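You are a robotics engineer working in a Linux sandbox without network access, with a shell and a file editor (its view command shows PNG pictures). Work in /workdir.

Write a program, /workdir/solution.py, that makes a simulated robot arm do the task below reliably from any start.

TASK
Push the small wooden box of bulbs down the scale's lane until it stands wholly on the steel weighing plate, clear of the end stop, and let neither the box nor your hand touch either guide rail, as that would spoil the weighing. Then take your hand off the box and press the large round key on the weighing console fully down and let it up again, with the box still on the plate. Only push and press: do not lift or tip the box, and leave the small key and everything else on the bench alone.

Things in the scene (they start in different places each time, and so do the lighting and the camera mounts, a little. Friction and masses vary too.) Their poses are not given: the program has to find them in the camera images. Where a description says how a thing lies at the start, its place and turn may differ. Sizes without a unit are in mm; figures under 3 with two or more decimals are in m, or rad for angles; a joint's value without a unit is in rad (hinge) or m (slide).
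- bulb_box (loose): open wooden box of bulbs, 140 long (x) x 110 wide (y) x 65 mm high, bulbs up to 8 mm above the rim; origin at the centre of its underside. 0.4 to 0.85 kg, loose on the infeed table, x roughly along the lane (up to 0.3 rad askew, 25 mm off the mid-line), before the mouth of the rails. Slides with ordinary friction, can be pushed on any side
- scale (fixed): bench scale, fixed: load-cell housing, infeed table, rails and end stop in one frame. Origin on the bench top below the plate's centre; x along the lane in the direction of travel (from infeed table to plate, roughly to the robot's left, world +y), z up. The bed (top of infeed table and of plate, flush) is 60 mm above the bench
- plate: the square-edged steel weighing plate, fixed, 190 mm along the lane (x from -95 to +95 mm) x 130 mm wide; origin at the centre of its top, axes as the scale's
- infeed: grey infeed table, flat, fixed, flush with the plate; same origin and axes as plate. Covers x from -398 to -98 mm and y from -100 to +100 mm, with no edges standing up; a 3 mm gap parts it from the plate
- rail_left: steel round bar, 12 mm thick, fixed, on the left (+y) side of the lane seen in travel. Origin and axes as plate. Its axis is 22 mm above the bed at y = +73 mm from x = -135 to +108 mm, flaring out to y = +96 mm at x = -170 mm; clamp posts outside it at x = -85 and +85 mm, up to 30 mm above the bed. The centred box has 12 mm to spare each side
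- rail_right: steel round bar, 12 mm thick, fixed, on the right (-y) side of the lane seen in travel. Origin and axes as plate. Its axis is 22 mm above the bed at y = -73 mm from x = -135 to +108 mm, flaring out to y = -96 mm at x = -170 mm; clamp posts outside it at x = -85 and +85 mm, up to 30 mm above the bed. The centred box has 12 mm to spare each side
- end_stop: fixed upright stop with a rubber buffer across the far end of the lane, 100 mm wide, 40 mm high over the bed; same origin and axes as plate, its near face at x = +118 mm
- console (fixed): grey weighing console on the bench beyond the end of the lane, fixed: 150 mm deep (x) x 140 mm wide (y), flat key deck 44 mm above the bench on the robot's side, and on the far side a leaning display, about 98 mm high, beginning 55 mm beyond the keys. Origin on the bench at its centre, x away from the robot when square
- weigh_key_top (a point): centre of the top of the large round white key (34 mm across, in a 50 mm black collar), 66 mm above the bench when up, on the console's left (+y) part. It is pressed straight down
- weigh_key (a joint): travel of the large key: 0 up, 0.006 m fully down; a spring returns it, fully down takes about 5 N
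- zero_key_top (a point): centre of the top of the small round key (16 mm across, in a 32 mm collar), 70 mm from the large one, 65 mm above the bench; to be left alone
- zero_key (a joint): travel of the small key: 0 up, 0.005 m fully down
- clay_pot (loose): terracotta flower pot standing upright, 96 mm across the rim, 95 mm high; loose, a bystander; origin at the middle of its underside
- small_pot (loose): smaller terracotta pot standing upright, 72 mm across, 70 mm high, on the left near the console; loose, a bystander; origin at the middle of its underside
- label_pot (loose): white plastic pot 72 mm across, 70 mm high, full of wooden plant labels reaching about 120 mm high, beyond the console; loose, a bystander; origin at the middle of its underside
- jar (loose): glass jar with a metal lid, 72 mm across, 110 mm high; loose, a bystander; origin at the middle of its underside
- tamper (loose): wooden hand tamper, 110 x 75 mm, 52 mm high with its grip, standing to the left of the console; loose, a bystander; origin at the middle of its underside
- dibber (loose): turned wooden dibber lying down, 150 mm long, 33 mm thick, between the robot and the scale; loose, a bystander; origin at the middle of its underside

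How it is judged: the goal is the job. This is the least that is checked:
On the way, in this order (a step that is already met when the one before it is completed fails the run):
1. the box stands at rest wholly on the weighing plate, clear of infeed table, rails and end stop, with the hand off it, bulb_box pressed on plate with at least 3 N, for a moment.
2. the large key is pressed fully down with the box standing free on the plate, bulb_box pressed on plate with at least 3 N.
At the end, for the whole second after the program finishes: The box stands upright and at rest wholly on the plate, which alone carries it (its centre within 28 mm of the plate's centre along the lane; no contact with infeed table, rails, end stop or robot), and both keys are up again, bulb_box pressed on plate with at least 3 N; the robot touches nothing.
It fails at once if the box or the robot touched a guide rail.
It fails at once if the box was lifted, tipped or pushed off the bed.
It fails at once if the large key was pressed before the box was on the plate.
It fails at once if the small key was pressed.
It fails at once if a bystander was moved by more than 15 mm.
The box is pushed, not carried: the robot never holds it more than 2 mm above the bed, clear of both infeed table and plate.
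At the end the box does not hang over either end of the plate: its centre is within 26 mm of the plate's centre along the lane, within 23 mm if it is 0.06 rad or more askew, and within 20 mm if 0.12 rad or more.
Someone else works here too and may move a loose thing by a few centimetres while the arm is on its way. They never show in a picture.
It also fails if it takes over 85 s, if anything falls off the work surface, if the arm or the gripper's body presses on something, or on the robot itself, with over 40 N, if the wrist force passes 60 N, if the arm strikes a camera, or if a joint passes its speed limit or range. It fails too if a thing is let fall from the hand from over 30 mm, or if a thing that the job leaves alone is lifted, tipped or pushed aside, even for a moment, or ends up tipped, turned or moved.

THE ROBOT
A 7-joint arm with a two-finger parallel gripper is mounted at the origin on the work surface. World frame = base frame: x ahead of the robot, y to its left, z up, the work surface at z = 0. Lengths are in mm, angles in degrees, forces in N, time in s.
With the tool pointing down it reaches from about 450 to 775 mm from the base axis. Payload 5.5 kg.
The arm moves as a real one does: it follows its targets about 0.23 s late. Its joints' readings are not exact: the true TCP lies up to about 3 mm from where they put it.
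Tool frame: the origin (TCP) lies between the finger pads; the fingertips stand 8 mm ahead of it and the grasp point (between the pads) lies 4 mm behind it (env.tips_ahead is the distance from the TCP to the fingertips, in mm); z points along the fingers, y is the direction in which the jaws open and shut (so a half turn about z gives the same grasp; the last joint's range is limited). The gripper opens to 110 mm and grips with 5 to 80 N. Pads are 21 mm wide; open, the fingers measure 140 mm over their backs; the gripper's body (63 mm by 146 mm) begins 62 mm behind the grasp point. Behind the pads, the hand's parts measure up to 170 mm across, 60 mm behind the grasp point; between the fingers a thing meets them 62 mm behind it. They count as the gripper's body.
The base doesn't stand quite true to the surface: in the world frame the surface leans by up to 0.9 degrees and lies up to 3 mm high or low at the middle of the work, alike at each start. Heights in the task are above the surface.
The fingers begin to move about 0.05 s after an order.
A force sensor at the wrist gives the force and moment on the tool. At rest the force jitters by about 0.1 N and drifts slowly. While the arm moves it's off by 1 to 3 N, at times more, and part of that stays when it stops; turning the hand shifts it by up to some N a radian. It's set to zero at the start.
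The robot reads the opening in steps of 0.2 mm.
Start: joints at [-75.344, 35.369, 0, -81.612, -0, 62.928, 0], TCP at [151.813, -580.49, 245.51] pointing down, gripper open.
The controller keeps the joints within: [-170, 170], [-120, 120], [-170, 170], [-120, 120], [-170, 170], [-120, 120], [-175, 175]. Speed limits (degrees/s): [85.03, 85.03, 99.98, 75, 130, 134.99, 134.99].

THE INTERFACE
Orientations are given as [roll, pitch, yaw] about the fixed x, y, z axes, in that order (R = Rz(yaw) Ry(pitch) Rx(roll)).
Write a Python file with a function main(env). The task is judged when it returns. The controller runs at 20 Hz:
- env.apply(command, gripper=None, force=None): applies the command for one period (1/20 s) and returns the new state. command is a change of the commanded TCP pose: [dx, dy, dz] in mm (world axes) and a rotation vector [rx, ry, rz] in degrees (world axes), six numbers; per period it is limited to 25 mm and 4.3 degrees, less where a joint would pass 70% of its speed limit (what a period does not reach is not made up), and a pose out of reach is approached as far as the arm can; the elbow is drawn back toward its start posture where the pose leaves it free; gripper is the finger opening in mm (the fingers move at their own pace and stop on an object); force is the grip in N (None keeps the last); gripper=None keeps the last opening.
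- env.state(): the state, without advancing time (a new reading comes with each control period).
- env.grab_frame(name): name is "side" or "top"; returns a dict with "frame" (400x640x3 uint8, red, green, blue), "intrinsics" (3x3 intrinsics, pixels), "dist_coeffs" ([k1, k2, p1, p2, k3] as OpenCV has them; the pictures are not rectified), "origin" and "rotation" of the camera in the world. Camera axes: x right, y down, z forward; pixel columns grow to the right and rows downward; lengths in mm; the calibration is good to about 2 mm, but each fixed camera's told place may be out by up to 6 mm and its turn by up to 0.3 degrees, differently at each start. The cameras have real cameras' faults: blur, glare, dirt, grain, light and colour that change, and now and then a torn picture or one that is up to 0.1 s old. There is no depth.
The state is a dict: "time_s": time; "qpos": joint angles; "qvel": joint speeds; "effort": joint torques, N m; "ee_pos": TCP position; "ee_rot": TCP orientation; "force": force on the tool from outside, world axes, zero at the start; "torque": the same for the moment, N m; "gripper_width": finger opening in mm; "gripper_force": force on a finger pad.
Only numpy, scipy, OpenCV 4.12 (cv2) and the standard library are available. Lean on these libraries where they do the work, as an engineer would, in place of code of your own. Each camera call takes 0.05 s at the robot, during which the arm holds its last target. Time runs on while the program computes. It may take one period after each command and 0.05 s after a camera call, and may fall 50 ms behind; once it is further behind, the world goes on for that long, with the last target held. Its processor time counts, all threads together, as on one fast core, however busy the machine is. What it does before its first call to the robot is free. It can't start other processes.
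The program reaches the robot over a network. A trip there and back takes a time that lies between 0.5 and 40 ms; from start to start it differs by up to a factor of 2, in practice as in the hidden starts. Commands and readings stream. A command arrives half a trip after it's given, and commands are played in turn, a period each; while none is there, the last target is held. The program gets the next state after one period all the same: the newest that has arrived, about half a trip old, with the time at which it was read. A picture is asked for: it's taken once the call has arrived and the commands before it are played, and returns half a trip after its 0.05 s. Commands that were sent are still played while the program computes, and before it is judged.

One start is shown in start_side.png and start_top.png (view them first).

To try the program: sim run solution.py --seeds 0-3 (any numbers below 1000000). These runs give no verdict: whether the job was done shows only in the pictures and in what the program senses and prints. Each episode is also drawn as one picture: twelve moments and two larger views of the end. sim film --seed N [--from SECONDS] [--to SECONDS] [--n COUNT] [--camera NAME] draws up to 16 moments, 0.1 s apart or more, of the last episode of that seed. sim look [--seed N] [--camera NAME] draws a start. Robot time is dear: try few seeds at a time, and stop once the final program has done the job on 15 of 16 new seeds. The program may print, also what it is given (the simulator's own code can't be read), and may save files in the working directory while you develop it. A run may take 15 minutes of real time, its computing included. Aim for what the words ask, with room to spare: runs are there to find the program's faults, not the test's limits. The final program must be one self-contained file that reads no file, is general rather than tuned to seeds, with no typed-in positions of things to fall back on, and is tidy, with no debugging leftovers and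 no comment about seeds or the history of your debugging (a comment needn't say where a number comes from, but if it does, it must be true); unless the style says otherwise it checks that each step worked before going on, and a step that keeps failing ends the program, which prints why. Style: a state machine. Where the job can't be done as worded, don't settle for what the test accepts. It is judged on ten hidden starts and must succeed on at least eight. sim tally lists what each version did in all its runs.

View /workdir/start_side.png

View /workdir/start_top.png

```bash
cd /workdir; ls -la; sim --help; sim run --help; sim look --help; sim film --help; nproc; python3 -c "import cv2, scipy, numpy; print(cv2.__version__, scipy.__version__, numpy.__version__)"; python3 -c "import matplotlib"
```

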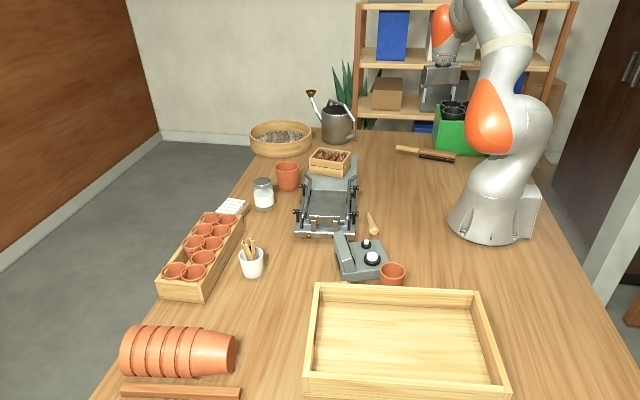

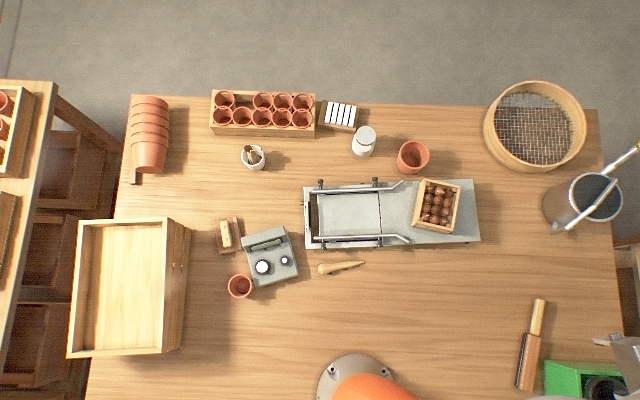

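```text
total 760
drwxr-xr-x  3 agent agent   4096 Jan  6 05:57 .
drwxr-xr-x 23 root  root    4096 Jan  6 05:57 ..
drwxr-xr-x  2 agent agent   4096 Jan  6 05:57 pics
-rw-r--r--  1 agent agent 324350 Jan  1  1970 start_side.png
-rw-r--r--  1 agent agent 435277 Jan  1  1970 start_top.png
usage: sim [-h] {run,look,film,tally} ...

positional arguments:
  {run,look,film,tally}

options:
  -h, --help            show this help message and exit
usage: sim run [-h] [--seeds SEEDS] [--film] program

positional arguments:
  program

options:
  -h, --help     show this help message and exit
  --seeds SEEDS
  --film
usage: sim look [-h] [--seed SEED] [--camera CAMERA]

options:
  -h, --help       show this help message and exit
  --seed SEED
  --camera CAMERA
usage: sim film [-h] [--seed SEED] [--from START] [--to STOP] [--n N]
                [--camera CAMERA]

options:
  -h, --help       show this help message and exit
  --seed SEED
  --from START
  --to STOP
  --n N
  --camera CAMERA
4
4.12.0 1.16.1 2.3.5
Traceback (most recent call last):
  File "<string>", line 1, in <module>
    import matplotlib
ModuleNotFoundError: No module named 'matplotlib'
```

```bash
cd /workdir; mkdir -p data; cat > cap.py <<'E'
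import numpy as np, pickle, os, time
def main(env):
    s=env.state(); 
    fr={n:[env.grab_frame(n) for _ in range(5)] for n in ('top','side')}
    k=len(os.listdir('data'))
    name='data/c_%d.pkl'%int(time.time()*1000)
    pickle.dump((s,fr),open(name,'wb'))
    print(name,s, env.tips_ahead, [a for a in dir(env) if not a.startswith('_')])
    for n in fr:
        print({k:np.round(v,3).tolist() for k,v in fr[n][0].items() if k!='frame'})
E
time sim run cap.py --seeds 0-5; ls data pics
```

```text
seed 0: ran (1.93 s)
  peaks (forces smoothed over 0.04 s; joint_speed as a share of its limit): {'wrist_N': 0.03, 'joint_speed': 0.0}
  printed:
    data/c_1799215060555.pkl {'time_s': 0.0, 'qpos': array([-7.53453018e+01,  3.53679344e+01,  2.59738129e-03, -8.16115694e+01,
            4.31889627e-06,  6.29244235e+01,  2.55722943e-03]), 'qvel': array([-0.2158219 , -0.07638956, -0.19941192,  0.00063142,  0.10519991,
            0.36390484,  0.03527744]), 'effort': array([-5.57170927e-02, -6.03398775e+01, -5.50595415e-01,  2.45468505e+01,
           -6.49459969e-01,  3.87663960e-02,  1.25002398e-02]), 'ee_pos': array([ 151.82932859, -580.50926459,  245.52147595]), 'ee_rot': array([1.79998488e+02, 9.60726160e-02, 1.04654254e+02]), 'force': array([0., 0., 0.]), 'torque': array([-0.00146493, -0.00094757, -0.00220349]), 'gripper_force': 0.0, 'gripper_width': 110.432} 8.0 ['Unreachable', 'apply', 'grab_frame', 'state', 'tips_ahead']
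    {'intrinsics': [[396.5, 0.0, 321.0], [0.0, 396.5, 210.4], [0.0, 0.0, 1.0]], 'dist_coeffs': [0.036, 0.0, 0.0, 0.0, 0.0], 'origin': [289.659, 127.213, 1263.149], 'rotation': [-167.42, -0.397, -91.363]}
    {'intrinsics': [[401.5, 0.0, 319.9], [0.0, 401.5, 216.1], [0.0, 0.0, 1.0]], 'dist_coeffs': [0.043, 0.0, 0.0, 0.0, 0.0], 'origin': [373.179, 1205.745, 770.026], 'rotation': [-122.578, -0.877, -169.853]}
seed 1: ran (1.92 s)
  peaks (forces smoothed over 0.04 s; joint_speed as a share of its limit): {'wrist_N': 0.03, 'joint_speed': 0.0}
  printed:
    data/c_1799215060519.pkl {'time_s': 0.0, 'qpos': array([-7.53436591e+01,  3.53694399e+01,  3.06505428e-04, -8.16132046e+01,
            4.68358369e-04,  6.29287685e+01, -6.89665470e-04]), 'qvel': array([-0.18330307,  0.00619664,  0.22485945,  0.19301125,  0.1331143 ,
            0.1951067 ,  0.09898776]), 'effort': array([-5.38879601e-02, -6.03262670e+01, -5.44052360e-01,  2.45630523e+01,
           -6.37335923e-01,  4.39937750e-02,  1.22871363e-02]), 'ee_pos': array([ 151.81705653, -580.4742896 ,  245.49549105]), 'ee_rot': array([1.79999406e+02, 8.85870950e-02, 1.04657067e+02]), 'force': array([0., 0., 0.]), 'torque': array([ 0.00217442, -0.00497498,  0.0014719 ]), 'gripper_force': 0.0, 'gripper_width': 110.432} 8.0 ['Unreachable', 'apply', 'grab_frame', 'state', 'tips_ahead']
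    {'intrinsics': [[396.5, 0.0, 321.0], [0.0, 396.5, 210.4], [0.0, 0.0, 1.0]], 'dist_coeffs': [0.036, 0.0, 0.0, 0.0, 0.0], 'origin': [272.087, 137.98, 1284.053], 'rotation': [-167.007, 0.033, -92.188]}
    {'intrinsics': [[401.5, 0.0, 319.9], [0.0, 401.5, 216.1], [0.0, 0.0, 1.0]], 'dist_coeffs': [0.043, 0.0, 0.0, 0.0, 0.0], 'origin': [372.7, 1220.208, 784.309], 'rotation': [-122.964, 1.159, -171.372]}
seed 2: ran (1.92 s)
  peaks (forces smoothed over 0.04 s; joint_speed as a share of its limit): {'wrist_N': 0.03, 'joint_speed': 0.0}
  printed:
    data/c_1799215059948.pkl {'time_s': 0.0, 'qpos': array([-7.53414481e+01,  3.53694961e+01,  1.36301656e-03, -8.16117226e+01,
           -1.31884792e-03,  6.29300864e+01,  4.05088488e-04]), 'qvel': array([ 0.14518166,  0.09492312,  0.11802602, -0.16148978,  0.10566234,
            0.08163872,  0.03024694]), 'effort': array([-5.59626310e-02, -6.03387599e+01, -5.64394303e-01,  2.45467021e+01,
           -6.45731232e-01,  3.96901201e-02, -2.22164956e-03]), 'ee_pos': array([ 151.84332354, -580.47297034,  245.50412322]), 'ee_rot': array([-1.79999614e+02,  8.86949304e-02,  1.04659857e+02]), 'force': array([0., 0., 0.]), 'torque': array([ 0.00054762,  0.00285697, -0.00155601]), 'gripper_force': 0.0, 'gripper_width': 110.432} 8.0 ['Unreachable', 'apply', 'grab_frame', 'state', 'tips_ahead']
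    {'intrinsics': [[396.5, 0.0, 321.0], [0.0, 396.5, 210.4], [0.0, 0.0, 1.0]], 'dist_coeffs': [0.036, 0.0, 0.0, 0.0, 0.0], 'origin': [283.499, 154.984, 1289.241], 'rotation': [-167.125, -0.656, -95.376]}
    {'intrinsics': [[401.5, 0.0, 319.9], [0.0, 401.5, 216.1], [0.0, 0.0, 1.0]], 'dist_coeffs': [0.043, 0.0, 0.0, 0.0, 0.0], 'origin': [368.904, 1224.341, 806.016], 'rotation': [-123.254, -0.073, -169.563]}
seed 3: ran (1.92 s)
  peaks (forces smoothed over 0.04 s; joint_speed as a share of its limit): {'wrist_N': 0.03, 'joint_speed': 0.0}
  printed:
    data/c_1799215059738.pkl {'time_s': 0.0, 'qpos': array([-7.53430413e+01,  3.53692005e+01, -2.77691488e-04, -8.16119093e+01,
            2.67924356e-03,  6.29279029e+01,  9.23075087e-04]), 'qvel': array([ 0.02910295,  0.13881224, -0.05912664, -0.10971297, -0.00207583,
           -0.10899877,  0.00124702]), 'effort': array([-4.21444429e-02, -6.03329478e+01, -5.57288420e-01,  2.45342723e+01,
           -6.46085080e-01,  4.75899860e-02,  1.51277023e-02]), 'ee_pos': array([ 151.83078204, -580.48617448,  245.50607226]), 'ee_rot': array([1.79997772e+02, 9.09871800e-02, 1.04654590e+02]), 'force': array([0., 0., 0.]), 'torque': array([-0.00144717, -0.00201183, -0.00307644]), 'gripper_force': 0.0, 'gripper_width': 110.432} 8.0 ['Unreachable', 'apply', 'grab_frame', 'state', 'tips_ahead']
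    {'intrinsics': [[396.5, 0.0, 321.0], [0.0, 396.5, 210.4], [0.0, 0.0, 1.0]], 'dist_coeffs': [0.036, 0.0, 0.0, 0.0, 0.0], 'origin': [296.526, 138.195, 1290.349], 'rotation': [-168.883, -0.25, -88.681]}
    {'intrinsics': [[401.5, 0.0, 319.9], [0.0, 401.5, 216.1], [0.0, 0.0, 1.0]], 'dist_coeffs': [0.043, 0.0, 0.0, 0.0, 0.0], 'origin': [352.723, 1229.605, 770.435], 'rotation': [-121.093, -0.384, -170.175]}
seed 4: ran (1.98 s)
  peaks (forces smoothed over 0.04 s; joint_speed as a share of its limit): {'wrist_N': 0.03, 'joint_speed': 0.0}
  printed:
    data/c_1799215069436.pkl {'time_s': 0.0, 'qpos': array([-7.53432720e+01,  3.53695090e+01,  8.99149195e-04, -8.16105921e+01,
            8.11022584e-04,  6.29277910e+01, -2.64165308e-03]), 'qvel': array([-0.05773894, -0.08304308, -0.1173336 ,  0.05307792,  0.08321325,
           -0.01823766,  0.00067044]), 'effort': array([-5.10782728e-02, -6.03497749e+01, -5.62262132e-01,  2.45491981e+01,
           -6.52276657e-01,  5.76080441e-02, -5.51878739e-03]), 'ee_pos': array([ 151.83438385, -580.49601032,  245.51104711]), 'ee_rot': array([1.79998761e+02, 9.21079367e-02, 1.04659733e+02]), 'force': array([0., 0., 0.]), 'torque': array([ 0.00571423, -0.0041042 ,  0.00613643]), 'gripper_force': 0.0, 'gripper_width': 110.432} 8.0 ['Unreachable', 'apply', 'grab_frame', 'state', 'tips_ahead']
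    {'intrinsics': [[396.5, 0.0, 321.0], [0.0, 396.5, 210.4], [0.0, 0.0, 1.0]], 'dist_coeffs': [0.036, 0.0, 0.0, 0.0, 0.0], 'origin': [273.132, 124.909, 1287.567], 'rotation': [-167.004, -0.768, -85.377]}
    {'intrinsics': [[401.5, 0.0, 319.9], [0.0, 401.5, 216.1], [0.0, 0.0, 1.0]], 'dist_coeffs': [0.043, 0.0, 0.0, 0.0, 0.0], 'origin': [388.286, 1193.201, 799.153], 'rotation': [-123.563, -0.203, -172.18]}
seed 5: ran (1.92 s)
  peaks (forces smoothed over 0.04 s; joint_speed as a share of its limit): {'wrist_N': 0.03, 'joint_speed': 0.0}
  printed:
    data/c_1799215069003.pkl {'time_s': 0.0, 'qpos': array([-7.53429175e+01,  3.53677672e+01,  4.72014549e-04, -8.16144144e+01,
            1.12307752e-03,  6.29257269e+01, -3.13918696e-03]), 'qvel': array([-0.10251668, -0.1814145 ,  0.05238203, -0.00283521,  0.09594596,
           -0.2541629 , -0.12826191]), 'effort': array([-4.54013744e-02, -6.03530807e+01, -5.49787908e-01,  2.45280074e+01,
           -6.54732701e-01,  3.63099787e-02,  1.80544722e-02]), 'ee_pos': array([ 151.83093909, -580.47925679,  245.50549435]), 'ee_rot': array([1.79998731e+02, 9.20915822e-02, 1.04660095e+02]), 'force': array([0., 0., 0.]), 'torque': array([-0.00048292,  0.00129262,  0.00207208]), 'gripper_force': 0.0, 'gripper_width': 110.432} 8.0 ['Unreachable', 'apply', 'grab_frame', 'state', 'tips_ahead']
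    {'intrinsics': [[396.5, 0.0, 321.0], [0.0, 396.5, 210.4], [0.0, 0.0, 1.0]], 'dist_coeffs': [0.036, 0.0, 0.0, 0.0, 0.0], 'origin': [282.068, 149.74, 1275.037], 'rotation': [-167.545, -0.339, -95.659]}
    {'intrinsics': [[401.5, 0.0, 319.9], [0.0, 401.5, 216.1], [0.0, 0.0, 1.0]], 'dist_coeffs': [0.043, 0.0, 0.0, 0.0, 0.0], 'origin': [355.708, 1216.947, 789.731], 'rotation': [-122.197, 1.435, -170.914]}
6 run
data:
c_1799215059738.pkl
c_1799215059948.pkl
c_1799215060519.pkl
c_1799215060555.pkl
c_1799215069003.pkl
c_1799215069436.pkl

pics:

real	0m21.435s
user	0m0.055s
sys	0m0.007s
```

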